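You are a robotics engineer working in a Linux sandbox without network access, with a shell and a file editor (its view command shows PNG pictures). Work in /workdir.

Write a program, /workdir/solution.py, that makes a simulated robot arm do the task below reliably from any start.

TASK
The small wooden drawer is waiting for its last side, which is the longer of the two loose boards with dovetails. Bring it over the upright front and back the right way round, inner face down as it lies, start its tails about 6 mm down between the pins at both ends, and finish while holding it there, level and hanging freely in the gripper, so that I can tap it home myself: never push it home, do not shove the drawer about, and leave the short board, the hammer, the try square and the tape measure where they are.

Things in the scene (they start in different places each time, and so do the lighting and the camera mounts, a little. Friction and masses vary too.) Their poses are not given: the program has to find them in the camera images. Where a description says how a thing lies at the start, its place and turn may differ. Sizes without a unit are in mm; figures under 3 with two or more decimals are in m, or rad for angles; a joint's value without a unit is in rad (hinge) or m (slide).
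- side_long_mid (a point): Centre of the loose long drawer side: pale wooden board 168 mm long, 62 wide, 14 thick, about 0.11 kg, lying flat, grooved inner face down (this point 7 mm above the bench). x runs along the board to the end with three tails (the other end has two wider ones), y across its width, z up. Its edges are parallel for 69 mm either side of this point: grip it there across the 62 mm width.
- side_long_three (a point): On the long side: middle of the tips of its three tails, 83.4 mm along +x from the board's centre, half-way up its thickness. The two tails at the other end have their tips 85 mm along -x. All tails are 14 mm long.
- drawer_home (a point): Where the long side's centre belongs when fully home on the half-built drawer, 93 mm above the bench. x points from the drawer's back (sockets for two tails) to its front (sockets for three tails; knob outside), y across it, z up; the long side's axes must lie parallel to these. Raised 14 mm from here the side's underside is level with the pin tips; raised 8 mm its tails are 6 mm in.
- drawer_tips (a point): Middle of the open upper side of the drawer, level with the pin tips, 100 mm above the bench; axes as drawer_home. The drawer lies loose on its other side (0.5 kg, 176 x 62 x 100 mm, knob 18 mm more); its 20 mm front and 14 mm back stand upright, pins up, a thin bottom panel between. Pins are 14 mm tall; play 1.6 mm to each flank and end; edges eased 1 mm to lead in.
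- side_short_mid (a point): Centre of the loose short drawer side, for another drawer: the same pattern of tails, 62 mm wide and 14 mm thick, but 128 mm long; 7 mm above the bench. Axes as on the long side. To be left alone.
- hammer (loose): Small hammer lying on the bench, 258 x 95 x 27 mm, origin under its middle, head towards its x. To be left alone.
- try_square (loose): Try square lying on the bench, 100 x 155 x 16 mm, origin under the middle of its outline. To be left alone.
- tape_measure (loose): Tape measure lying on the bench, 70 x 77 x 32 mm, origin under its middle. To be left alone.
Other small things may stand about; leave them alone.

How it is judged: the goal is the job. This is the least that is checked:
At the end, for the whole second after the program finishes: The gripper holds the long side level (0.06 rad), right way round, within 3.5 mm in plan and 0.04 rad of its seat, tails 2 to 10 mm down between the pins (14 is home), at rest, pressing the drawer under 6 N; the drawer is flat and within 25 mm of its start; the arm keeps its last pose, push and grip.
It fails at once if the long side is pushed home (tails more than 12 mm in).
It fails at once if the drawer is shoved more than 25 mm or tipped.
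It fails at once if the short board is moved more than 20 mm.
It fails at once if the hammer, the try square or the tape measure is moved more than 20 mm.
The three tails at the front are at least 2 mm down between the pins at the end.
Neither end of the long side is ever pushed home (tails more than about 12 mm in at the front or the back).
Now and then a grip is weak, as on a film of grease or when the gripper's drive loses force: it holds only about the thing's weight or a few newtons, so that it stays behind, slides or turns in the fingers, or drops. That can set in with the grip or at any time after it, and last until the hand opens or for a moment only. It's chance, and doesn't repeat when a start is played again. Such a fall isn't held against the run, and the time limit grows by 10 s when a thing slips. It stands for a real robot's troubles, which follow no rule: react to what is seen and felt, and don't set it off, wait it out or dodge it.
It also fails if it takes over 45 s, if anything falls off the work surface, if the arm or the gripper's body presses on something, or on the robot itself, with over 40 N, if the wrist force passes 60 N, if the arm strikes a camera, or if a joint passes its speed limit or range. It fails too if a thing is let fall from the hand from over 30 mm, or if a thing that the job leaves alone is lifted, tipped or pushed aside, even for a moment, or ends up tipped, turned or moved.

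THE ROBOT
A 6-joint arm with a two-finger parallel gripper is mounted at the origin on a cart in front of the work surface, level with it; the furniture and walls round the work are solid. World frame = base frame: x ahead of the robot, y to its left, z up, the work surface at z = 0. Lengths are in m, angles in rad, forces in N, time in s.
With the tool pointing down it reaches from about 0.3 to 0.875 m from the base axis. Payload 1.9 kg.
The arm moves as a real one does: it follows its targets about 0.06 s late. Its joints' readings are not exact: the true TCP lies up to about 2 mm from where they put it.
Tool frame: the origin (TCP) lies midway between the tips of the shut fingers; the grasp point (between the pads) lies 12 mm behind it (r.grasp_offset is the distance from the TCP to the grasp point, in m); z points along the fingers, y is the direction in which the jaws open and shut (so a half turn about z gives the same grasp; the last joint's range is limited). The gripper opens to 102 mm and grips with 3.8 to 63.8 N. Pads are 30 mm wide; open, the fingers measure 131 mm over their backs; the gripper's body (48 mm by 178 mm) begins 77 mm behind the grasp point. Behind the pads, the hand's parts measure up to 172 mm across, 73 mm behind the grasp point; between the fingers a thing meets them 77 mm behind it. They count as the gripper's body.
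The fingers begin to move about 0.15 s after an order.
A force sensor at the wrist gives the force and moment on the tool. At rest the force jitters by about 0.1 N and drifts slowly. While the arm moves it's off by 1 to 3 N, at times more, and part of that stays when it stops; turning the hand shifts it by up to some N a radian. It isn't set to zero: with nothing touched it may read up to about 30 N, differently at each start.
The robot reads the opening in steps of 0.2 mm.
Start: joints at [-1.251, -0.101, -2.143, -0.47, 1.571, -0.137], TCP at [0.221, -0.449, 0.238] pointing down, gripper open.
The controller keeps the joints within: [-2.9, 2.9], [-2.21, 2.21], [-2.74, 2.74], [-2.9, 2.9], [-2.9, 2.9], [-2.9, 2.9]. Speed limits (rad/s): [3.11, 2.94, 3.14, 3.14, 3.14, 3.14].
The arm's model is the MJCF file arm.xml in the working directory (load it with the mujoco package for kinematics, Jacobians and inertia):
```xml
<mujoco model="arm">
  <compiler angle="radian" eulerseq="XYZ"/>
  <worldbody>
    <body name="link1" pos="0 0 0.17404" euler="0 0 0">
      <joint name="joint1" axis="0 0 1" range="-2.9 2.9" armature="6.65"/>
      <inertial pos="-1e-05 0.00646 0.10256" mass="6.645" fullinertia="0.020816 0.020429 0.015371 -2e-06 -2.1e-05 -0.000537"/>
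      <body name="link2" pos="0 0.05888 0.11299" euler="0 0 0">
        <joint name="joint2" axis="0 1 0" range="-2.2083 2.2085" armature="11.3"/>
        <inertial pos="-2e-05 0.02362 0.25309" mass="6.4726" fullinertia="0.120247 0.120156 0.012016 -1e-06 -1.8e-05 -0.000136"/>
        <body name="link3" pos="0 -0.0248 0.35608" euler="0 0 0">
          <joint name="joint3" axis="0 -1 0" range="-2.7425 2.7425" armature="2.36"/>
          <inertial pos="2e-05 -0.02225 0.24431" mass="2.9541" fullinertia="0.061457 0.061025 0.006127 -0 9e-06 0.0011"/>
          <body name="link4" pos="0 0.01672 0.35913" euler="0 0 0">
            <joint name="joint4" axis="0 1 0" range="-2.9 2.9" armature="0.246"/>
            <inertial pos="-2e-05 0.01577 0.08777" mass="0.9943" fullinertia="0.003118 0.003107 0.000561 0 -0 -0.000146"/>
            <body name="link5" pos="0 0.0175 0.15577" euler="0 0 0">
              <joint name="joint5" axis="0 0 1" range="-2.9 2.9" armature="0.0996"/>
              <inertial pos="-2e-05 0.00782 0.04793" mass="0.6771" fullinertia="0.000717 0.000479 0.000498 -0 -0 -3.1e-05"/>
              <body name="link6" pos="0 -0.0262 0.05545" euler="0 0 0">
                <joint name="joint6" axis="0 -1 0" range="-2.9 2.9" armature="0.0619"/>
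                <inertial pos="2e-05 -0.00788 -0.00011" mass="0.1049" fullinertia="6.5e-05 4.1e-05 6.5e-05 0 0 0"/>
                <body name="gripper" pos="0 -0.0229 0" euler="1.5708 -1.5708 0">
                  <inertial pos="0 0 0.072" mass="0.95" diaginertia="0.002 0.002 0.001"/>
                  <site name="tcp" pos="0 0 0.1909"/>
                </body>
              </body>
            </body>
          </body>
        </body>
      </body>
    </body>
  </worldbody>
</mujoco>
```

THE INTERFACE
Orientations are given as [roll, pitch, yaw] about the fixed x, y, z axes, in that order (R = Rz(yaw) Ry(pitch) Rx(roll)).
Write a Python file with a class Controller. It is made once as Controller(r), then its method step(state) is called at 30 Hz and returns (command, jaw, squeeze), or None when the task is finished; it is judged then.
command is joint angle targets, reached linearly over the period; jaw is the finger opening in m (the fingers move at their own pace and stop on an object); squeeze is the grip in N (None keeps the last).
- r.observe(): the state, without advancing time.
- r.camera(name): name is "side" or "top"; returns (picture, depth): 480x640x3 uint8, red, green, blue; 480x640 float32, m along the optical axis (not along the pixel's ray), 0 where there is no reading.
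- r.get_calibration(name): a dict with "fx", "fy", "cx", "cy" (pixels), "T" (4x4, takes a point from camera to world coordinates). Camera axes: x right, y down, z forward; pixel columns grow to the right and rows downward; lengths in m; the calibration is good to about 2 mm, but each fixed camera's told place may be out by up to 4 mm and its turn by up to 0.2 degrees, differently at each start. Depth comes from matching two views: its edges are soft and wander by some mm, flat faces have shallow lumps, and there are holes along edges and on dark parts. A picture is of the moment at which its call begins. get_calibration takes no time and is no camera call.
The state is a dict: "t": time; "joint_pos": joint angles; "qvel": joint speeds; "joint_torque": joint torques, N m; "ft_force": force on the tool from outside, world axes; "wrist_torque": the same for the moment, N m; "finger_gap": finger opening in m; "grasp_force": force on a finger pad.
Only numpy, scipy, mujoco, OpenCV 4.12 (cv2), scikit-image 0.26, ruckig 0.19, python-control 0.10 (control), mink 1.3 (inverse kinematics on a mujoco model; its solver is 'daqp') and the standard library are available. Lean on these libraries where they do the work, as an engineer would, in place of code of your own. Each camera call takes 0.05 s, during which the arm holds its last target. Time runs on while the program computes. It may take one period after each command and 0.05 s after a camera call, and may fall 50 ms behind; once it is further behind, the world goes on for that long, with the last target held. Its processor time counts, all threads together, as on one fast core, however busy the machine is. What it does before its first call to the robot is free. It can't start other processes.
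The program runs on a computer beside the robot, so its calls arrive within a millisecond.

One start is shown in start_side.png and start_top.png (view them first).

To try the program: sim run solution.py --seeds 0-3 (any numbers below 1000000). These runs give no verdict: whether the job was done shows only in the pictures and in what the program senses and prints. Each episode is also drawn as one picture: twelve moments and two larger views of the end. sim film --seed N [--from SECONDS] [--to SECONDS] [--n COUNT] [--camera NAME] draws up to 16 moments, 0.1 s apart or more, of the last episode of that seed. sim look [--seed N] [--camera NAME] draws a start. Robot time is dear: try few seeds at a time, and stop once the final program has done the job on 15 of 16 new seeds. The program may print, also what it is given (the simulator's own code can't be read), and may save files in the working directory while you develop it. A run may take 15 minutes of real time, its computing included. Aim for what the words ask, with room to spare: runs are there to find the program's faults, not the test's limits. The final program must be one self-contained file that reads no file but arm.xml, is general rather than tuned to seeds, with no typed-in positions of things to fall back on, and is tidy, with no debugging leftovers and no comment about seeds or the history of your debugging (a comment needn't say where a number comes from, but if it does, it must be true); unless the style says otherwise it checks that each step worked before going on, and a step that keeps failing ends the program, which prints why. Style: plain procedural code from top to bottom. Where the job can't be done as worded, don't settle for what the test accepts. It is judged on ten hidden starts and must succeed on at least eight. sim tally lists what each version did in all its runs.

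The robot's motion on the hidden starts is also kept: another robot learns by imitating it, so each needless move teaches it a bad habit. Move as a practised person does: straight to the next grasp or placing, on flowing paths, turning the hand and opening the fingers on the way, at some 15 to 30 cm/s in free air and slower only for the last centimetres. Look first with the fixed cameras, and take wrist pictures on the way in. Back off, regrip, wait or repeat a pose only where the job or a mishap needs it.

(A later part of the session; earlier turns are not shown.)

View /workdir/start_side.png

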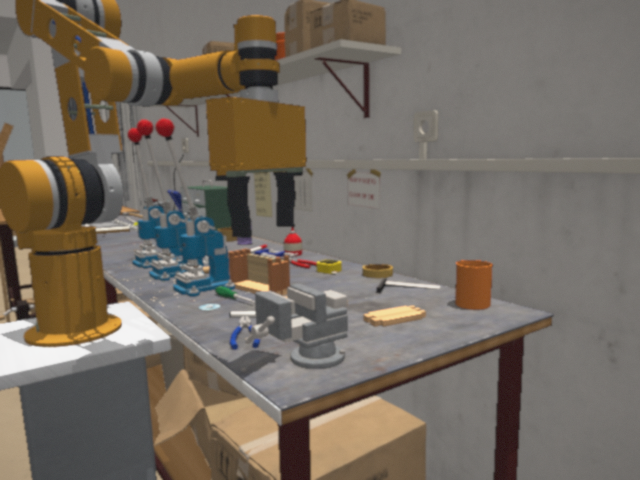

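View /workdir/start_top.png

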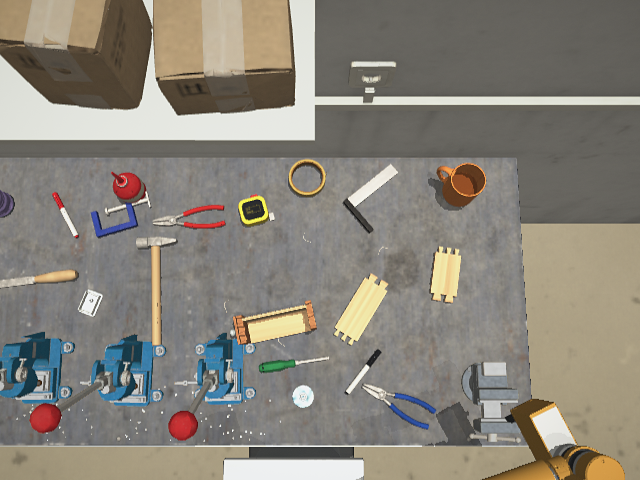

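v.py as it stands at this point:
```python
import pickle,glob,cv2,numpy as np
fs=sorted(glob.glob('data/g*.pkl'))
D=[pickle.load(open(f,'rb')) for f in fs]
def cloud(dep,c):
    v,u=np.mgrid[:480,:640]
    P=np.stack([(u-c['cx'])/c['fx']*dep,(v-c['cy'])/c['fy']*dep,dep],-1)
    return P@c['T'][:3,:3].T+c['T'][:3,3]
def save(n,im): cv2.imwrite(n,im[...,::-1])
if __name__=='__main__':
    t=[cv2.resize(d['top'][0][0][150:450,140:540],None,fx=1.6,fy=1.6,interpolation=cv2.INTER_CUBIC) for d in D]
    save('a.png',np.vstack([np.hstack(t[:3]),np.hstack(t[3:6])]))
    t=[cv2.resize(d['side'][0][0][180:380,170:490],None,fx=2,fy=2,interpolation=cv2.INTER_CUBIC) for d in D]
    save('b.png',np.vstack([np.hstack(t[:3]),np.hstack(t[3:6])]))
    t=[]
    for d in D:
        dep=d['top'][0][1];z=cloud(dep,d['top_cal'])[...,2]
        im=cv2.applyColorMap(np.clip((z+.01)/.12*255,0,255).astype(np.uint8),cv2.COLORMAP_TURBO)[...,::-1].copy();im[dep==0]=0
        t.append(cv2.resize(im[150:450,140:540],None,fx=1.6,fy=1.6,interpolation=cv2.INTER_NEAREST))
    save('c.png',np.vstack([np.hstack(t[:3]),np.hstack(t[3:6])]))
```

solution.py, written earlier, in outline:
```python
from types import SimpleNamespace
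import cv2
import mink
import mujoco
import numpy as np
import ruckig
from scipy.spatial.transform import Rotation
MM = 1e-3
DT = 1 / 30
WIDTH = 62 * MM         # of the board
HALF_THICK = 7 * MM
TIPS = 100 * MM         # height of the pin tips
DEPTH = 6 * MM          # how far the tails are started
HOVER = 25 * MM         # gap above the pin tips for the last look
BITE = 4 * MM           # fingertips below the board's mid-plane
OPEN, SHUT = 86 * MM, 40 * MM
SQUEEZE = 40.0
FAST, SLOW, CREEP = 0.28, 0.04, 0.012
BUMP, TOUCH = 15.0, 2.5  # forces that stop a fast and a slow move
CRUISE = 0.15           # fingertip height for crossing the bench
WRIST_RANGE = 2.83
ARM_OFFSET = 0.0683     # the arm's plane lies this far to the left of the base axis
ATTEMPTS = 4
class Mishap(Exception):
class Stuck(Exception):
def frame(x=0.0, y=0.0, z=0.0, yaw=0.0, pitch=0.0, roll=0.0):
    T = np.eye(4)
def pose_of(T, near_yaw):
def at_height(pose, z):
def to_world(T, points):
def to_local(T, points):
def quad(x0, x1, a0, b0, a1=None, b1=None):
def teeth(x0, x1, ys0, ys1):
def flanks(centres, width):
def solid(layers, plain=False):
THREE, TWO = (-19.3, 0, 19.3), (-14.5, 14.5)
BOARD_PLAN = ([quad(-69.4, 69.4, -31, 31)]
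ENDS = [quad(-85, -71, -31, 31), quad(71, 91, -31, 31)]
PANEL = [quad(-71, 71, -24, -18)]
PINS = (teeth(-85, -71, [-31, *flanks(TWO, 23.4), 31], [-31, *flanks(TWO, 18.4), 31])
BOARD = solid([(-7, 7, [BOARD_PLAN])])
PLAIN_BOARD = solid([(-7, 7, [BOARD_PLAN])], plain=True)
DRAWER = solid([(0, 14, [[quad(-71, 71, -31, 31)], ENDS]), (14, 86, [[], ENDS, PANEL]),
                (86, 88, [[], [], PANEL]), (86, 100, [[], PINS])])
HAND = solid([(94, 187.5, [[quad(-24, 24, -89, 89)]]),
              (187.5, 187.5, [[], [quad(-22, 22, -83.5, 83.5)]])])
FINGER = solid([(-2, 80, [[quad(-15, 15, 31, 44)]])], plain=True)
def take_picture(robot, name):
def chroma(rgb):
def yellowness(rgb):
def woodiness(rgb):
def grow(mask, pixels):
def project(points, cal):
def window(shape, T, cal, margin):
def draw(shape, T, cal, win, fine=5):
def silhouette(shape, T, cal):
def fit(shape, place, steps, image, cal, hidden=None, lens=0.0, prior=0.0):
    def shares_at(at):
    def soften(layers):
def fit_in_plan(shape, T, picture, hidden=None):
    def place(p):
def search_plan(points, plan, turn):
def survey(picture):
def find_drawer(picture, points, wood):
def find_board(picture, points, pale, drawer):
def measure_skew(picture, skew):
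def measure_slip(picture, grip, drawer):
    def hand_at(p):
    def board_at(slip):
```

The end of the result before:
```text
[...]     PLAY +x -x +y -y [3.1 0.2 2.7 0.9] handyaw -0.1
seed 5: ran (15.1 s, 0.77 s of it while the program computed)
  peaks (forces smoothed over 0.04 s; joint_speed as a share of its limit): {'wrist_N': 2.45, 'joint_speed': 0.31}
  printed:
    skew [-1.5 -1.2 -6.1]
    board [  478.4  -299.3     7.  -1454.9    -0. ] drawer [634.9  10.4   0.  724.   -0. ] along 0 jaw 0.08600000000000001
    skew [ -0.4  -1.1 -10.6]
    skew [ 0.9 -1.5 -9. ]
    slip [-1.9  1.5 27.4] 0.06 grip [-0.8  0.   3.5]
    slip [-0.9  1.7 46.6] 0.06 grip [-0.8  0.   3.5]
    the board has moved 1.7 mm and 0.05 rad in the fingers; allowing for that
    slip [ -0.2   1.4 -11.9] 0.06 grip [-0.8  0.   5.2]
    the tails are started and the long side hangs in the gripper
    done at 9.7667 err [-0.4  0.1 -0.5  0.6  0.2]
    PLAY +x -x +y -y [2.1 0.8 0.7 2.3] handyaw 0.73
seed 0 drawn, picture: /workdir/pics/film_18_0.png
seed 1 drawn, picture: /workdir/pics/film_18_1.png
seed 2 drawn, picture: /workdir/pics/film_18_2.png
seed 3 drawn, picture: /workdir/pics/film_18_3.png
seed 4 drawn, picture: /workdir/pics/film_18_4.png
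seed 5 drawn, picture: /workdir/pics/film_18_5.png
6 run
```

```bash
cd /workdir; sim run dev.py --seeds 6-15 | grep -v drawn | tee o2
```

View /workdir/pics/film_18_3.png

```text
seed 6: ran (15.06 s, 0.68 s of it while the program computed)
  peaks (forces smoothed over 0.04 s; joint_speed as a share of its limit): {'wrist_N': 2.19, 'joint_speed': 0.6}
  printed:
    skew [ 0.2 -5.3 -5.1]
    board [ 545.6 -241.9    7.  2292.1   -0. ] drawer [ 521.2   30.6    0.  -240.4   -0. ] along 0 jaw 0.08600000000000001
    skew [ 2.3 -3.4 -5.3]
    skew [ 2.3 -1.7 -4.5]
    slip [ 3.3 -1.4  3.7] 0.08 grip [0.7 0.  3.4]
    slip [ -0.3  -2.  -30.1] 0.04 grip [0.7 0.  3.4]
    the tails are started and the long side hangs in the gripper
    done at 9.225 err [-0.1 -0.  -0.3 -0.2  0.5]
    PLAY +x -x +y -y [2.1 1.7 2.5 1.8] handyaw -0.24
seed 7: ran (14.17 s, 0.65 s of it while the program computed)
  peaks (forces smoothed over 0.04 s; joint_speed as a share of its limit): {'wrist_N': 2.17, 'joint_speed': 0.37}
  printed:
    skew [ -0.   -2.8 -12.1]
    board [  451.6  -296.4     7.  -2009.4    -0. ] drawer [  507.8   165.      0.  -3054.4    -0. ] along 0 jaw 0.08600000000000001
    skew [ 2.4 -2.4 -0.4]
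    skew [ 2.2  0.1 -5.1]
    slip [  0.5   1.3 -10.8] 0.25 grip [-1.   0.   3.3]
    slip [ 0.5 -1.7 24. ] 0.17 grip [-1.   0.   3.3]
    the tails are started and the long side hangs in the gripper
    done at 8.6667 err [-0.2  0.2 -0.3 -0.1  0.5]
    PLAY +x -x +y -y [2.7 0.7 1.9 1.5] handyaw 0.09
seed 8: ran (13.64 s, 0.66 s of it while the program computed)
  peaks (forces smoothed over 0.04 s; joint_speed as a share of its limit): {'wrist_N': 1.89, 'joint_speed': 0.28}
  printed:
    skew [-1.6 -4.3 -3.7]
    board [  486.5  -270.2     7.  -2730.5    -0. ] drawer [  492.     78.8     0.  -1605.2    -0. ] along 0 jaw 0.08600000000000001
    skew [-0.3 -3.4 -6.8]
    skew [  1.8  -1.3 -10.1]
    slip [ 2.6  1.6 -6.8] 0.09 grip [-1.7  0.   3.3]
    slip [ 1.   0.  -4.9] 0.08 grip [-1.7  0.   3.3]
    the tails are started and the long side hangs in the gripper
    done at 8.2083 err [-0.1 -0.1 -0.2 -0.3  0. ]
    PLAY +x -x +y -y [1.8 1.1 0.9 2.1] handyaw 1.55
seed 9: ran (17.17 s, 0.79 s of it while the program computed)
  peaks (forces smoothed over 0.04 s; joint_speed as a share of its limit): {'wrist_N': 2.49, 'joint_speed': 0.44}
  printed:
    skew [ 3.7 -0.9 -7.1]
    board [  560.7  -141.5     7.  -1596.5    -0. ] drawer [602.9  79.4   0.  764.4  -0. ] along 0 jaw 0.08600000000000001
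    skew [  6.9  -0.1 -12.3]
    skew [ 7.5  0.6 -8.3]
    slip [ 2.7  1.2 -6.7] 0.05 grip [0.4 0.  3.4]
    slip [ -0.2  -1.1 -49.7] 0.04 grip [0.4 0.  3.4]
    the board has moved -1.1 mm and -0.05 rad in the fingers; allowing for that
    slip [ 2.1  3.4 51.9] 0.05 grip [0.4 0.  2.3]
    the board has moved 3.4 mm and 0.05 rad in the fingers; allowing for that
    slip [  0.1  -2.6 -27.6] 0.02 grip [0.2 0.  5.6]
    the tails are started and the long side hangs in the gripper
    done at 11.7417 err [-0.5  0.  -0.6  0.1  0.2]
    PLAY +x -x +y -y [2.7 0.6 0.9 2.2] handyaw 0.77
seed 10: ran (19.27 s, 0.88 s of it while the program computed)
  peaks (forces smoothed over 0.04 s; joint_speed as a share of its limit): {'wrist_N': 2.14, 'joint_speed': 0.45}
  printed:
    skew [-0.5 -1.3 -7. ]
    board [ 472.5 -269.6    7.   872.2   -0. ] drawer [521.5 -79.4   0.  489.6  -0. ] along 0 jaw 0.08600000000000001
    skew [ 0.8 -0.8 -3.1]
    skew [ 1.7 -0.6 -7.3]
    slip [ 3.7 -2.9 25.7] 0.06 grip [1.  0.  3.3]
    slip [ 0.5 -3.3  2.1] 0.08 grip [1.  0.  3.3]
    the board has moved -3.3 mm and 0.00 rad in the fingers; allowing for that
    the tails touched at -0.0 mm in
    slip [ 1.7 -0.2 -3.2] 0.09 grip [1. 0. 0.]
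    the tails are started and the long side hangs in the gripper
    done at 9.6667 err [-0.1  0.2 -0.2  0.6 -0.2]
    PLAY +x -x +y -y [3.2 5.1 5.2 5.2] handyaw -2.64
seed 11: ran (16.68 s, 0.73 s of it while the program computed)
  peaks (forces smoothed over 0.04 s; joint_speed as a share of its limit): {'wrist_N': 2.24, 'joint_speed': 0.61}
  printed:
    skew [-5.3 -3.9 -5.3]
    board [  489.7  -266.4     7.  -2896.8    -0. ] drawer [588.1  11.1   0.  605.4  -0. ] along 0 jaw 0.08600000000000001
    skew [-4.5 -3.1 -5.2]
    skew [-3.3 -1.9 -5.1]
    slip [-4.8 -0.5  3.5] 0.09 grip [-1.1  0.   3.3]
    the tails touched at 1.9 mm in
    slip [-0.8  0.1 21.3] 0.07 grip [-1.1  0.   3.3]
    the tails are started and the long side hangs in the gripper
    done at 9.3333 err [-0.2  0.1 -0.4  0.1 -0.5]
    PLAY +x -x +y -y [2.8 0.9 2.8 5.2] handyaw -2.53
seed 12: ran (13.67 s, 0.62 s of it while the program computed)
  peaks (forces smoothed over 0.04 s; joint_speed as a share of its limit): {'wrist_N': 2.57, 'joint_speed': 0.38}
  printed:
    skew [-2.2  0.3 -6.8]
    board [  617.   -295.4     7.  -1958.4    -0. ] drawer [  631.1    -5.9     0.  -2874.4    -0. ] along 0 jaw 0.08600000000000001
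    skew [  0.4  -0.1 -12.9]
    skew [ 1.5  0.6 -9.1]
    slip [ 1.4 -0.5 -8.8] 0.07 grip [0.3 0.  3.6]
    slip [  0.1  -2.3 -18.4] 0.1 grip [0.3 0.  3.6]
    the tails are started and the long side hangs in the gripper
    done at 8.0667 err [-0.1 -0.  -0.4 -0.4 -0.4]
    PLAY +x -x +y -y [0.6 2.5 1.9 1.3] handyaw -2.87
seed 13: ran (16.1 s, 0.82 s of it while the program computed)
  peaks (forces smoothed over 0.04 s; joint_speed as a share of its limit): {'wrist_N': 2.62, 'joint_speed': 0.57}
  printed:
    skew [-0.5 -2.4 -9.8]
    board [ 594.9 -306.5    7.   159.4   -0. ] drawer [  592.1   -30.3     0.  -1968.7    -0. ] along 0 jaw 0.08600000000000001
    skew [ 2.2 -2.5 -7.5]
    skew [ 3.4 -1.  -5.3]
    slip [ -0.8  -0.7 -19.2] 0.02 grip [-2.9  0.   3.4]
    slip [ -0.3  -0.9 -14.7] 0.08 grip [-2.9  0.   3.4]
    the tails are started and the long side hangs in the gripper
    done at 8.5083 err [-0.1  0.3 -0.4  0.  -0.1]
    PLAY +x -x +y -y [2.7 5.2 2.3 3.1] handyaw -1.96
seed 14: ran (18.28 s, 0.65 s of it while the program computed)
  peaks (forces smoothed over 0.04 s; joint_speed as a share of its limit): {'wrist_N': 1.95, 'joint_speed': 0.35}
  printed:
    skew [-1.3  0.1  0.8]
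    board [  653.5  -157.7     7.  -3031.     -0. ] drawer [ 640.1  121.9    0.  2536.7   -0. ] along 0 jaw 0.08600000000000001
    skew [-0.   2.9 -5.6]
    skew [ 0.4  4.4 -4.5]
    slip [-0.6 -1.8  8.1] 0.05 grip [-1.9  0.   3.5]
    slip [-0.2 -4.4 14.2] 0.04 grip [-1.9  0.   3.5]
    the board has moved -4.4 mm and 0.01 rad in the fingers; allowing for that
    slip [ 0.2  0.3 -1.1] 0.02 grip [-1.9  0.  -0.8]
    the tails are started and the long side hangs in the gripper
    done at 9.9833 err [ 0.4 -0.   0.1  0.1  0. ]
    PLAY +x -x +y -y [1.1 5.2 4.3 4.3] handyaw -0.6
seed 15: ran (14.0 s, 0.88 s of it while the program computed)
  peaks (forces smoothed over 0.04 s; joint_speed as a share of its limit): {'wrist_N': 2.38, 'joint_speed': 0.44}
  printed:
    skew [-0.7 -1.4 -5.8]
    board [  484.4  -267.6     7.  -2237.6    -0. ] drawer [ 493.6   -6.6    0.  -152.2   -0. ] along 0 jaw 0.08600000000000001
    skew [ 0.3 -0.1 -3.9]
    skew [ 1.2  1.1 -6.1]
    slip [ 2.8 -0.5  7.4] 0.09 grip [1.4 0.  3.2]
    slip [ -0.5  -1.4 -35.8] 0.1 grip [1.4 0.  3.2]
    the tails are started and the long side hangs in the gripper
    done at 8.3667 err [-0.1 -0.  -0.2 -0.4  0.3]
    PLAY +x -x +y -y [2.4 1.1 1.8 1.4] handyaw -0.15
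10 run
```

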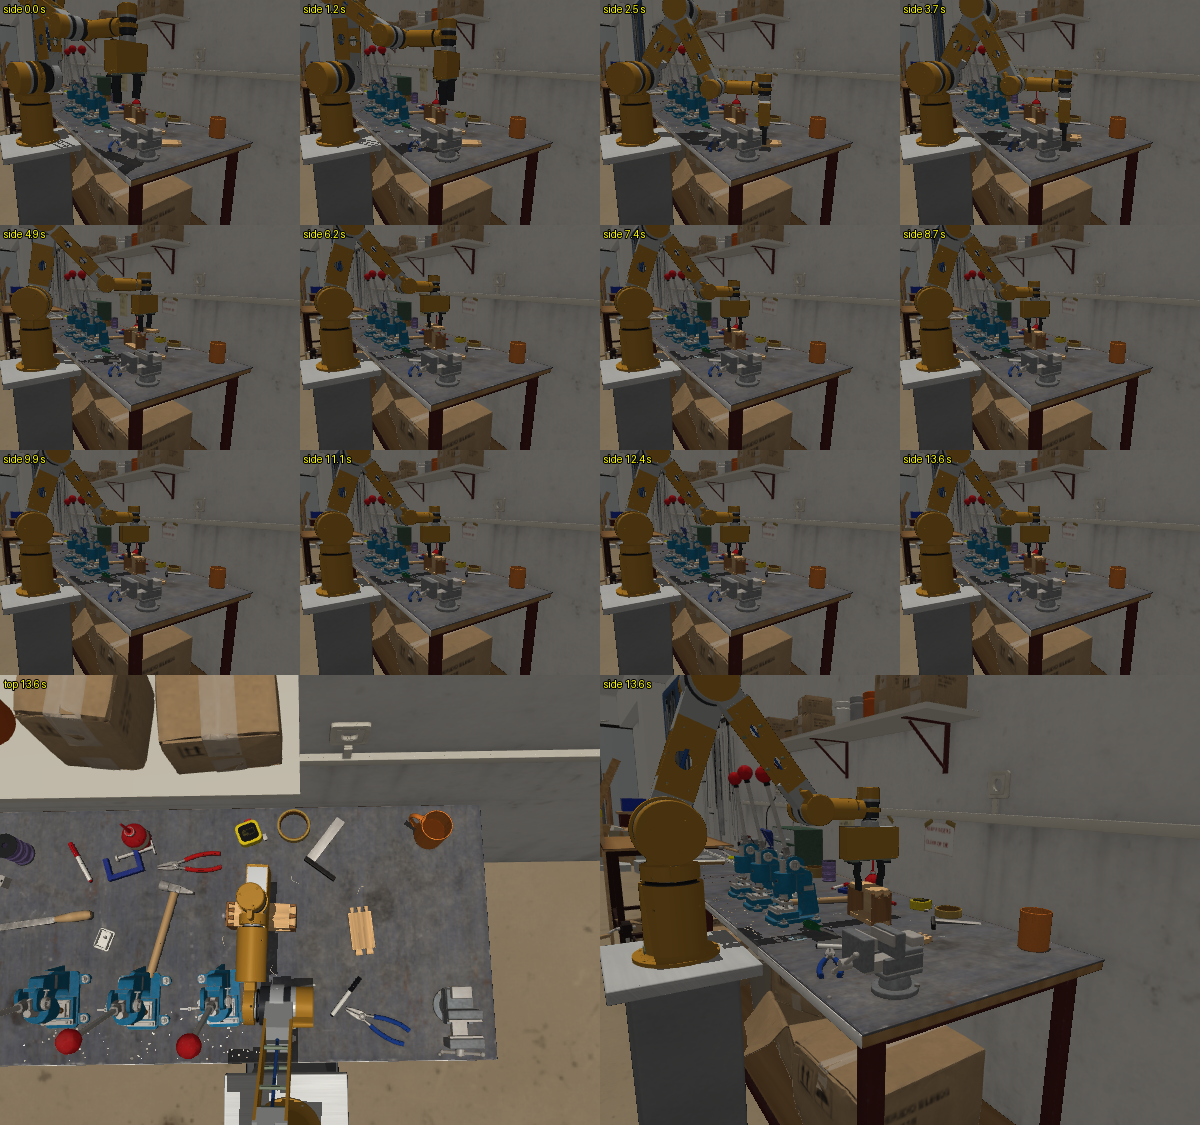

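```bash
cd /workdir; cat > t9.py <<'E'
import pickle,glob,time,numpy as np,cv2
import solution as S
from types import SimpleNamespace as N
np.set_printoptions(precision=1,suppress=True,linewidth=200)
RL=[pickle.load(open(f,'rb')) for f in sorted(glob.glob('data/r*.pkl'))]
if __name__=='__main__':
 t=[]
 for i,L in enumerate(RL):
  for rgb,cal,H,g,d in L['slip'][:2]:
    p=N(rgb=rgb,cal=cal,hand=H);right=cal['T'][:2,0]
    ha=lambda q:S.frame(*right*q[0],q[1])@p.hand
    q,m=S.fit(S.HAND,ha,[.001,.001],S.yellowness(p.rgb),cal,lens=.9);s,m=S.measure_slip(p,g,d)
    u,v=S.project(H[:3,3],cal).astype(int);u-=48;v-=22
    im=cv2.resize(np.uint8(np.clip(p.rgb[v:v+44,u:u+96]*1.2,0,255)),None,fx=5,fy=5,interpolation=cv2.INTER_CUBIC)
    for c in S.BOARD.corners[::5]: cv2.polylines(im,[np.int32((S.project(S.to_world(ha(q)@g,c),cal)-[u,v]+.5)*5)],True,(0,200,255))
    cv2.putText(im,f'{i} {s*1e3} {q*1e3}',(3,14),0,.5,(255,255,255));t.append(im)
 cv2.imwrite('a.png',np.vstack([np.hstack(t[i:i+4]) for i in range(0,32,4)])[...,::-1])
E
python t9.py
```

View /workdir/a.png

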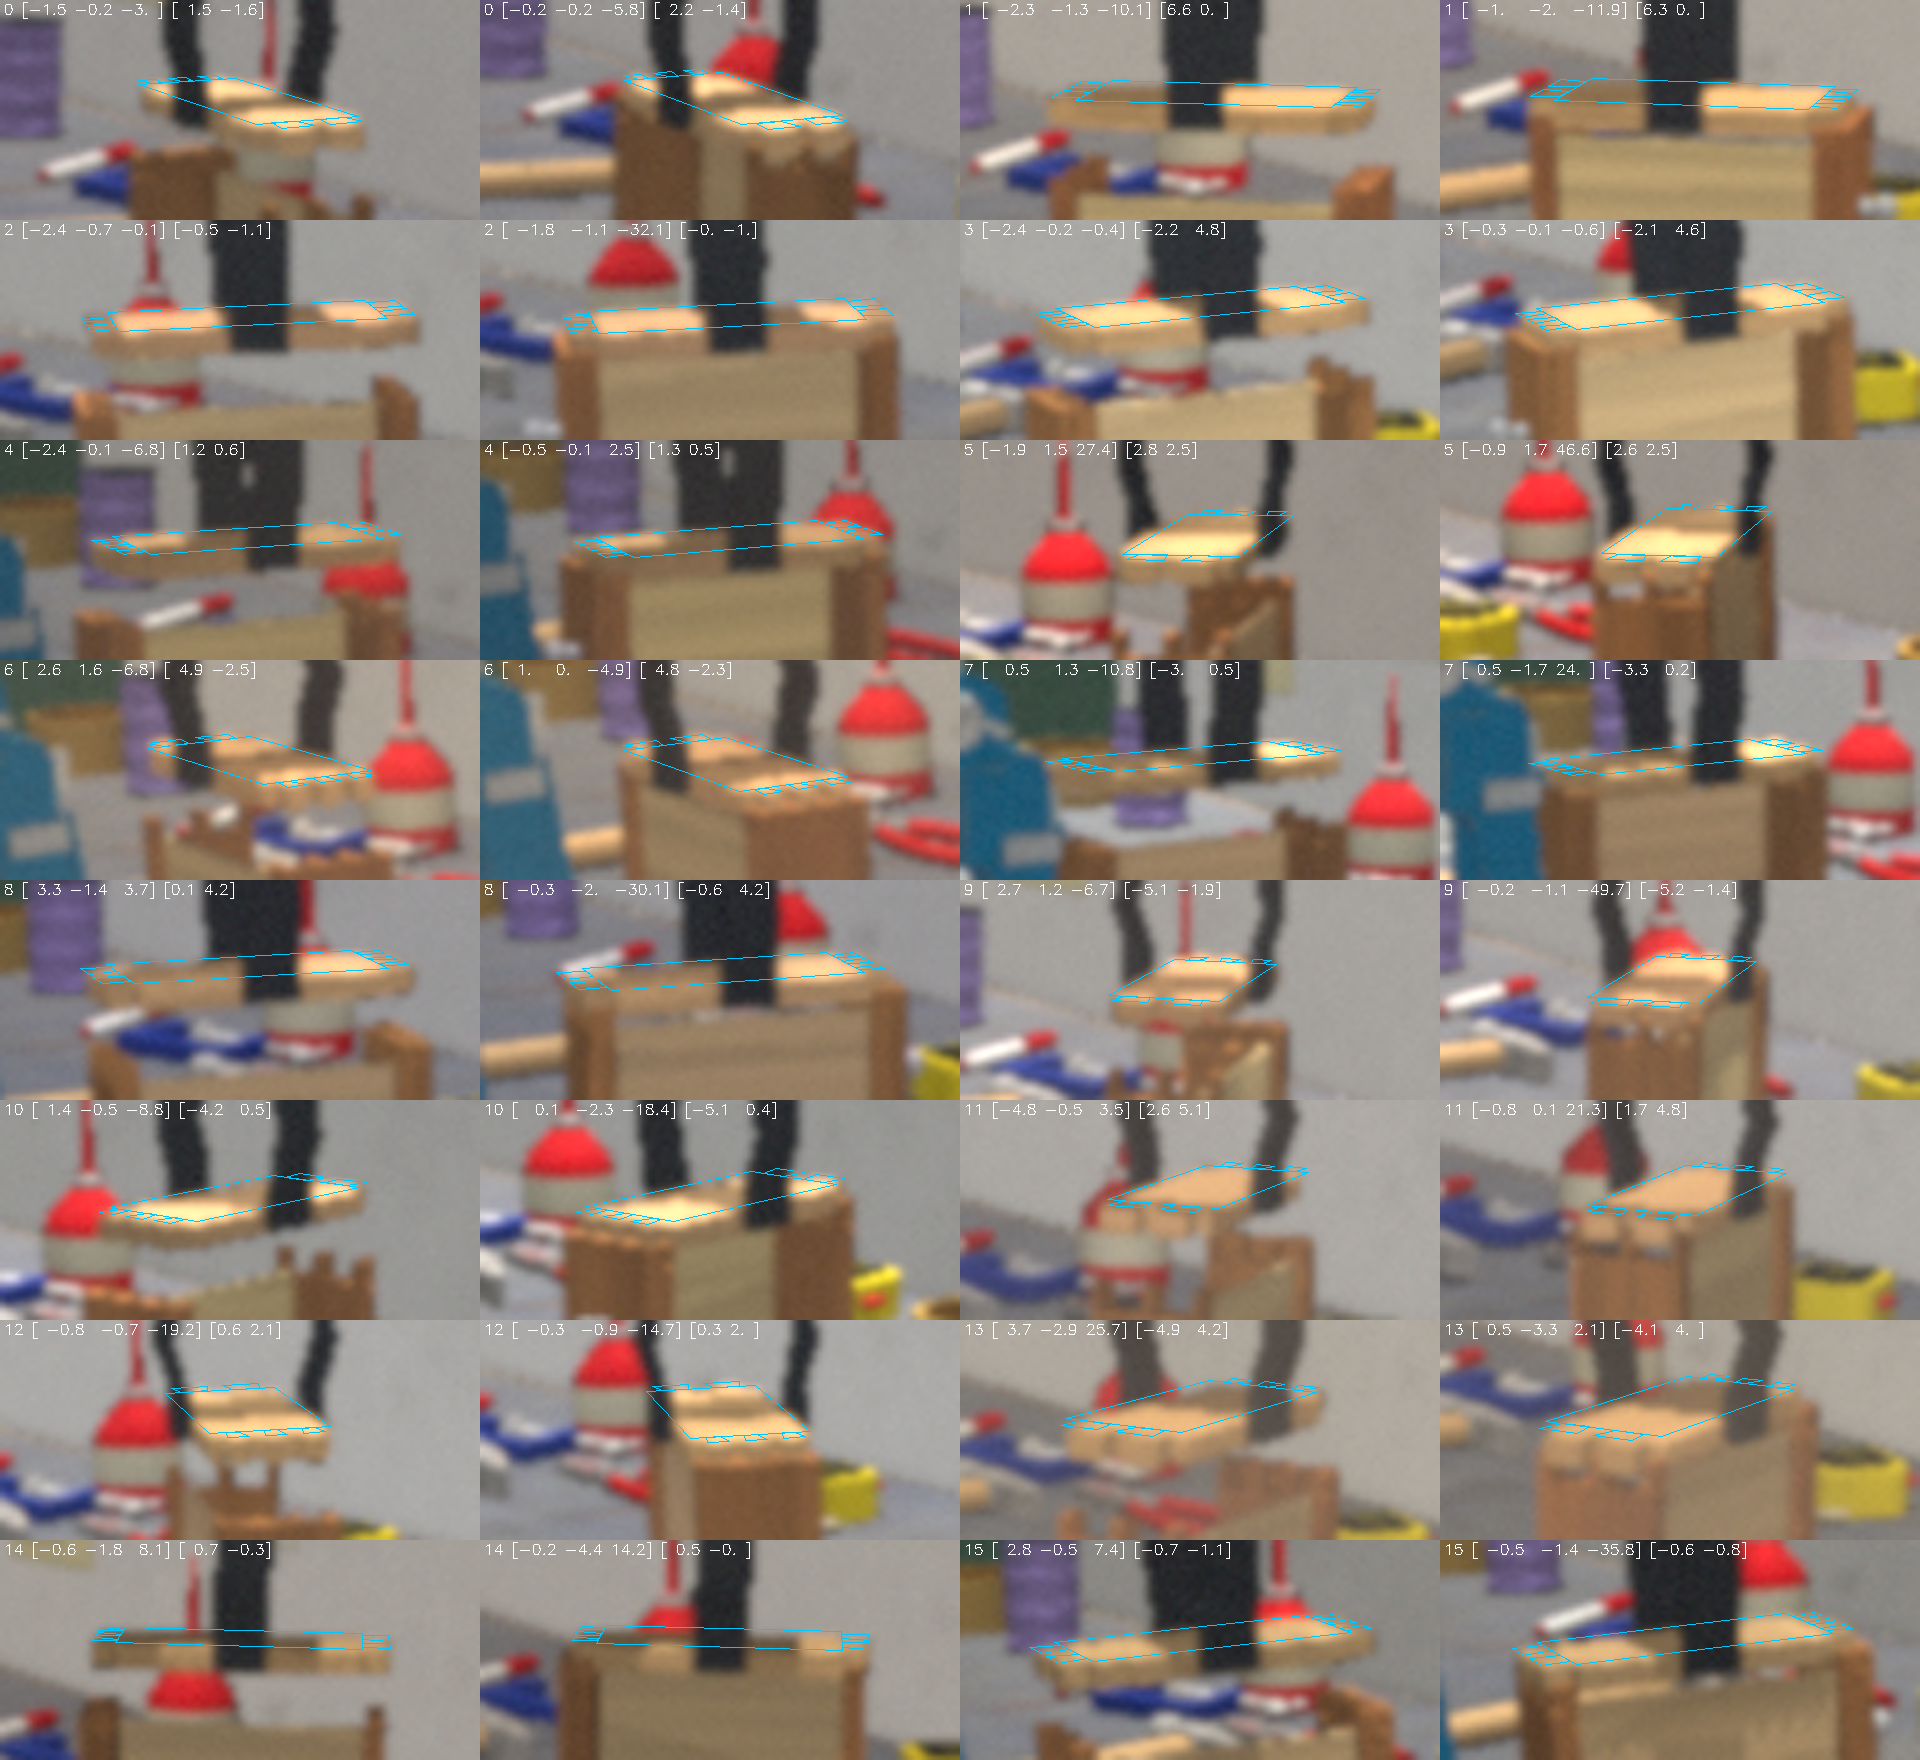

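```bash
cd /workdir; cat > t10.py <<'E'
from t9 import *
np.set_printoptions(precision=2,suppress=True,linewidth=220)
for i,L in enumerate(RL):
    T=L['ticks'];F=np.array([t[0]['ft_force'] for t in T]);z=np.array([t[1][2] for t in T]);pr=np.array([t[3] for t in T]);tt=np.array([t[0]['t'] for t in T]);g=np.array([t[0]['grasp_force'] for t in T])
    k0=np.argmax(g>20);k=k0+10+np.argmax(pr[k0+10:]);h=k
    while z[h-1]>z[h]+1e-6:h-=1
    U=F[h-3:h+1].mean(0);e=k
    while z[e+1]<z[e]-1e-6:e+=1
    print(i,'t0',tt[0],'grip',tt[k0],'hover',tt[h],'creep',tt[k],'ming',g[k0+2:].min().round(1),'maxdF',np.abs(F[k:e]-U).max(0),'end',F[e+2:e+6].mean(0)-U,'hover sd',F[h-3:h+1].std(0),'gaps',np.diff(tt[:e])[np.diff(tt[:e])>.04])
    if i in(3,11):
        for j in range(h-12,e+8):print('   ',round(tt[j],2),round(z[j]*1e3,1),(T[j][2]-T[j][1])[:3]*1e3,F[j]-U)
from v import D,cloud
for d in D:
    P=cloud(d['top'][0][1],d['top_cal']).reshape(-1,3);P=P[(P[:,0]>.25)&(P[:,0]<.8)&(abs(P[:,1])<.45)&(abs(P[:,2])<.02)]
    A=np.c_[P[:,:2],np.ones(len(P))];w=np.ones(len(P),bool)
    for _ in range(6):c=np.linalg.lstsq(A[w],P[w,2])[0];w=abs(P[:,2]-A@c)<.005
    print(c*1e3)
import pickle;print(np.array(pickle.load(open('R.pkl','rb'))['d']))
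E
python t10.py
```

```text
0 t0 0.4167 grip 3.2583 hover 6.3167 creep 6.95 ming 40.0 maxdF [0.58 0.53 0.45] end [ 0.   -0.26  0.07] hover sd [0.12 0.02 0.13] gaps [0.28 0.36]
1 t0 0.4333 grip 3.7167 hover 7.15 creep 7.7833 ming 40.0 maxdF [1.19 1.24 0.98] end [ 0.56 -0.83  0.25] hover sd [0.15 0.03 0.18] gaps [0.22 0.3 ]
2 t0 0.425 grip 3.3917 hover 6.5167 creep 7.15 ming 40.0 maxdF [0.61 0.42 0.72] end [ 0.15 -0.12  0.24] hover sd [0.02 0.12 0.04] gaps [0.2  0.33]
3 t0 0.4417 grip 3.7167 hover 6.4667 creep 7.1 ming 40.0 maxdF [0.61 0.71 0.69] end [ 0.02 -0.2   0.03] hover sd [0.18 0.09 0.11] gaps [0.17 0.35]
    5.75 129.0 [ 0.92 -4.63  1.43] [ 0.86 -0.   -0.11]
    5.78 128.8 [ 0.76 -3.82  1.14] [-0.    0.37  0.54]
    5.82 128.7 [ 0.59 -3.06  0.88] [ 0.28  0.37 -1.05]
    5.85 128.6 [ 0.42 -2.29  0.6 ] [-0.46 -0.36  0.06]
    5.88 128.5 [ 0.28 -1.57  0.4 ] [ 0.53 -0.95 -0.02]
    5.92 128.5 [ 0.15 -0.92  0.23] [-0.41 -0.39 -0.  ]
    5.95 128.5 [ 0.07 -0.44  0.12] [-0.29  0.3  -0.5 ]
    5.98 128.4 [ 0.02 -0.16  0.07] [ 0.06  0.33 -0.16]
    6.02 128.4 [ 0.03 -0.1   0.07] [-0.04  0.15 -0.1 ]
    6.05 128.4 [ 0.06 -0.15  0.12] [-0.25  0.1   0.18]
    6.08 128.4 [ 0.08 -0.16  0.13] [-0.05 -0.09 -0.1 ]
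    6.43 128.4 [ 0.08 -0.15  0.12] [ 0.23 -0.07 -0.07]
    6.47 128.4 [ 0.05 -0.15  0.1 ] [ 0.07  0.07 -0.01]
    6.5 128.4 [ 0.02 -0.12  0.08] [-0.03 -0.17 -0.19]
    6.53 128.3 [ 0.01 -0.14  0.19] [ 0.23 -0.16 -0.1 ]
    6.57 128.0 [ 0.06 -0.11  0.52] [ 0.12 -0.03 -0.3 ]
    6.6 127.4 [ 0.22 -0.06  1.21] [-0.2  -0.44 -0.15]
    6.63 126.3 [0.45 0.03 2.19] [-0.38 -0.3   0.13]
    6.67 124.9 [0.74 0.15 3.32] [-0.38 -0.39 -0.06]
    6.7 123.1 [0.98 0.28 4.34] [ 0.57  0.3  -0.15]
    6.73 121.0 [1.09 0.41 5.  ] [ 1.45  0.41 -0.09]
    6.77 118.8 [1.03 0.5  5.23] [1.55 0.6  0.34]
    6.8 116.5 [0.81 0.53 5.01] [1.81 0.84 0.19]
    6.83 114.3 [0.51 0.5  4.47] [ 1.16 -0.11  0.53]
    6.87 112.3 [0.14 0.44 3.65] [0.73 0.25 1.07]
    6.9 110.5 [-0.23  0.36  2.63] [-0.25 -0.32  0.42]
    6.93 109.1 [-0.54  0.29  1.5 ] [0.32 0.08 0.58]
    6.97 108.1 [-0.79  0.23  0.37] [ 0.19 -0.21 -0.4 ]
    7.0 107.4 [-0.94  0.19 -0.54] [ 0.77 -0.29 -0.46]
    7.03 106.9 [-0.99  0.18 -1.1 ] [-0.04  0.24 -0.45]
    7.07 106.4 [-0.89  0.14 -1.21] [-0.15  0.03 -0.44]
    7.1 106.0 [-0.68  0.11 -0.89] [-0.07 -0.05 -0.07]
    7.13 105.6 [-0.38  0.07 -0.31] [ 0.61 -0.04  0.14]
    7.17 105.2 [-0.12  0.04  0.3 ] [0.34 0.1  0.25]
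    7.2 104.8 [0.03 0.01 0.83] [-0.08 -0.05  0.27]
    7.23 104.4 [ 0.21 -0.03  1.28] [-0.3  -0.02  0.39]
    7.27 104.0 [ 0.39 -0.04  1.64] [-0.3  -0.26  0.69]
    7.3 103.6 [ 0.57 -0.05  1.84] [ 0.06 -0.08  0.62]
    7.33 103.2 [ 0.64 -0.07  1.83] [-0.31  0.23  0.01]
    7.37 102.8 [ 0.57 -0.05  1.6 ] [-0.29  0.36  0.29]
    7.4 102.4 [ 0.39 -0.04  1.23] [-0.06  0.2  -0.11]
    7.43 102.0 [0.15 0.   0.82] [ 0.05 -0.5   0.31]
    7.47 101.6 [-0.09  0.02  0.42] [ 0.18 -0.17 -0.12]
    7.5 101.2 [-0.29  0.06  0.11] [ 0.19  0.08 -0.3 ]
    7.53 100.8 [-0.39  0.07 -0.03] [ 0.14 -0.22  0.02]
    7.57 100.3 [-0.39  0.07 -0.05] [-0.04 -0.09  0.19]
    7.6 99.9 [-0.34  0.06  0.03] [ 0.18 -0.22  0.36]
    7.63 99.5 [-0.26  0.05  0.17] [ 0.08 -0.21  0.01]
    7.67 99.1 [-0.18  0.04  0.33] [ 0.2  -0.06  0.01]
    7.7 98.7 [-0.12  0.03  0.46] [ 0.02  0.02 -0.28]
    7.73 98.3 [-0.04  0.02  0.59] [-0.11 -0.17 -0.38]
    7.77 97.9 [0.05 0.01 0.69] [-0.42  0.11 -0.18]
    7.8 97.6 [ 0.15 -0.03  0.71] [-0.29  0.04  0.12]
    7.83 97.5 [ 0.19 -0.08  0.49] [-0.16 -0.71 -0.1 ]
    7.87 97.4 [ 0.12 -0.11  0.13] [-0.44 -0.14 -0.07]
    7.9 97.4 [ 0.01 -0.11 -0.18] [-0.51 -0.49 -0.14]
    7.93 97.4 [-0.1  -0.11 -0.36] [-0.18 -0.29 -0.24]
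    7.97 97.4 [-0.16 -0.1  -0.41] [ 0.07 -0.2   0.13]
    8.0 97.4 [-0.15 -0.09 -0.39] [ 0.13 -0.19  0.1 ]
    8.03 97.4 [-0.15 -0.09 -0.39] [ 0.06 -0.13  0.12]
    8.19 97.4 [-0.14 -0.1  -0.38] [ 0.25 -0.14 -0.  ]
    8.22 97.4 [-0.11 -0.11 -0.31] [-0.04 -0.21  0.04]
4 t0 0.45 grip 4.0167 hover 7.4583 creep 8.0917 ming 40.0 maxdF [0.96 0.81 0.72] end [ 0.29 -0.15  0.35] hover sd [0.08 0.05 0.13] gaps [0.17 0.34]
5 t0 0.4083 grip 3.325 hover 6.4333 creep 7.0333 ming 40.0 maxdF [0.68 1.38 0.65] end [-0.15 -0.1  -0.03] hover sd [0.06 0.04 0.01] gaps [0.22 0.28]
6 t0 0.4417 grip 3.6667 hover 6.4833 creep 7.1167 ming 40.0 maxdF [0.9  1.02 0.9 ] end [-0.08  0.32  0.23] hover sd [0.06 0.07 0.03] gaps [0.16 0.28]
7 t0 0.4417 grip 3.775 hover 6.95 creep 7.5833 ming 40.0 maxdF [0.55 0.61 0.72] end [-0.14  0.06 -0.31] hover sd [0.11 0.01 0.1 ] gaps [0.17 0.27]
8 t0 0.4333 grip 4.4583 hover 7.5 creep 8.1333 ming 40.0 maxdF [0.39 0.84 0.49] end [ 0.08  0.51 -0.02] hover sd [0.04 0.05 0.1 ] gaps [0.19 0.28]
9 t0 0.4417 grip 3.9333 hover 6.8083 creep 7.4083 ming 40.0 maxdF [0.61 0.37 0.7 ] end [-0.38  0.03  0.15] hover sd [0.21 0.14 0.11] gaps [0.16 0.28]
10 t0 0.3833 grip 3.8083 hover 6.375 creep 6.975 ming 40.0 maxdF [0.66 0.7  0.71] end [-0.21 -0.03  0.12] hover sd [0.04 0.22 0.09] gaps [0.19 0.27]
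11 t0 0.4 grip 3.5917 hover 6.775 creep 7.4083 ming 40.0 maxdF [1.68 0.71 1.97] end [0.99 0.71 0.08] hover sd [0.09 0.17 0.11] gaps [0.16 0.28]
    6.12 129.1 [-1.56 -2.59  1.2 ] [ 0.86 -0.69  1.07]
    6.16 129.0 [-1.38 -2.07  1.16] [ 1.16 -0.65  0.5 ]
    6.19 128.9 [-1.2  -1.56  1.12] [-0.09  0.33  0.87]
    6.22 128.8 [-1.01 -1.05  1.08] [ 0.27 -0.24 -0.45]
    6.26 128.7 [-0.84 -0.54  1.03] [ 0.45 -0.02 -0.42]
    6.29 128.7 [-0.67 -0.08  1.  ] [-0.11 -0.03 -0.26]
    6.32 128.7 [-0.51  0.24  0.98] [ 0.42 -0.42 -0.26]
    6.36 128.7 [-0.38  0.4   0.94] [ 0.04 -0.41  0.05]
    6.39 128.7 [-0.28  0.43  0.9 ] [-0.1  -0.27  0.01]
    6.42 128.7 [-0.23  0.42  0.81] [ 0.11 -0.03 -0.09]
    6.46 128.7 [-0.21  0.41  0.73] [-0.13 -0.27 -0.11]
    6.74 128.7 [-0.09  0.41  0.12] [0.04 0.16 0.17]
    6.78 128.7 [-0.09  0.39  0.08] [-0.01  0.14  0.03]
    6.81 128.7 [-0.07  0.41  0.08] [ 0.    0.34 -0.05]
    6.84 128.6 [-0.05  0.36  0.18] [-0.12  0.19 -0.07]
    6.88 128.2 [-0.03  0.35  0.43] [-0.05  0.31  0.1 ]
    6.91 127.6 [0.01 0.34 0.91] [ 0.49 -0.26  0.52]
    6.94 126.6 [0.11 0.36 1.64] [0.42 0.05 0.02]
    6.98 125.1 [0.57 0.35 2.84] [ 0.53 -0.18  0.54]
    7.01 123.3 [1.08 0.35 4.04] [-0.06  0.14  1.07]
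    7.04 121.2 [1.38 0.31 4.89] [0.27 0.43 0.82]
    7.08 119.0 [1.37 0.28 5.2 ] [-0.13  0.32  0.94]
    7.11 116.8 [1.12 0.23 5.02] [-0.57 -0.06  0.79]
    7.14 114.6 [0.73 0.17 4.44] [0.07 0.25 0.98]
    7.18 112.5 [0.31 0.12 3.62] [-1.35  0.06  0.39]
    7.21 110.8 [-0.07  0.05  2.65] [-0.26 -0.32 -0.41]
    7.24 109.3 [-0.41  0.02  1.52] [ 0.54  0.31 -0.25]
    7.28 108.3 [-0.65  0.01  0.43] [ 0.44  0.74 -0.27]
    7.31 107.6 [-0.82 -0.   -0.49] [-0.58 -0.44 -0.72]
    7.34 107.1 [-0.89  0.01 -1.06] [-0.12  0.26 -1.15]
    7.38 106.7 [-0.82 -0.01 -1.21] [ 0.16  0.09 -0.82]
    7.41 106.3 [-0.6  -0.02 -0.88] [-0.15 -0.18 -0.35]
    7.44 105.9 [-0.32 -0.06 -0.31] [-0.35 -0.24  0.25]
    7.48 105.5 [-0.08 -0.06  0.3 ] [-0.15 -0.13  0.12]
    7.51 105.1 [ 0.09 -0.08  0.85] [-0.27  0.16  0.27]
    7.54 104.7 [ 0.27 -0.09  1.33] [-0.17 -0.22  0.23]
    7.58 104.3 [ 0.44 -0.12  1.68] [-0.27 -0.02  0.3 ]
    7.61 103.8 [ 0.58 -0.14  1.86] [-0.33 -0.06  0.14]
    7.64 103.4 [ 0.61 -0.13  1.82] [ 0.15 -0.05  0.68]
    7.68 103.0 [ 0.51 -0.12  1.57] [-0.11  0.57  0.84]
    7.71 102.6 [ 0.31 -0.11  1.19] [-0.08  0.16  0.39]
    7.74 102.2 [ 0.06 -0.08  0.75] [ 0.36 -0.01  0.53]
    7.78 101.8 [-0.06 -0.02  0.48] [1.68 0.71 1.97]
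    7.81 101.4 [ 0.03 -0.06  0.43] [1.82 0.66 1.64]
    7.84 101.9 [ 0.02  0.01 -0.45] [1.68 0.91 0.85]
    7.88 102.0 [-0.13  0.02 -0.93] [1.14 0.51 0.2 ]
    7.91 102.4 [-0.24  0.03 -1.37] [1.22 0.51 0.32]
    7.94 103.0 [-0.24 -0.   -1.9 ] [ 0.29  0.76 -0.3 ]
    7.98 103.9 [-0.4  -0.05 -2.51] [1.3  1.07 0.08]
    8.01 104.9 [-0.88 -0.11 -3.15] [ 0.93  0.7  -0.51]
    8.04 105.8 [-1.52 -0.34 -3.48] [-0.27 -0.39 -0.71]
12 t0 0.525 grip 3.9083 hover 6.8 creep 7.4333 ming 40.0 maxdF [0.67 0.81 0.82] end [0.01 0.39 0.13] hover sd [0.13 0.05 0.16] gaps [0.15 0.29]
13 t0 0.4417 grip 3.525 hover 5.7417 creep 6.3417 ming 36.3 maxdF [1.13 1.62 1.94] end [ 0.74 -1.24  0.09] hover sd [0.14 0.06 0.2 ] gaps [0.18 0.28]
14 t0 0.3 grip 4.0917 hover 6.55 creep 7.1833 ming 40.0 maxdF [0.76 0.66 0.83] end [ 0.12 -0.01  0.22] hover sd [0.17 0.13 0.11] gaps [0.19 0.26]
15 t0 0.6833 grip 3.8 hover 6.6417 creep 7.275 ming 40.0 maxdF [0.74 0.56 0.93] end [-0.13  0.02  0.1 ] hover sd [0.09 0.1  0.18] gaps [0.15 0.27]
[1.49 1.11 2.98]
[-0.52  0.07  4.88]
[-0.75  3.02 -0.6 ]
[-1.44 -2.34  4.61]
[-2.07  0.85 -2.91]
[-1.37  0.05 -5.28]
[[ 0.56 -0.    2.96]
 [ 0.57 -0.03  2.68]
 [ 0.56  0.03  5.44]
 [ 0.55  0.05  1.52]
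 [ 0.63  0.01  0.72]
 [ 0.53  0.14  3.03]]
```

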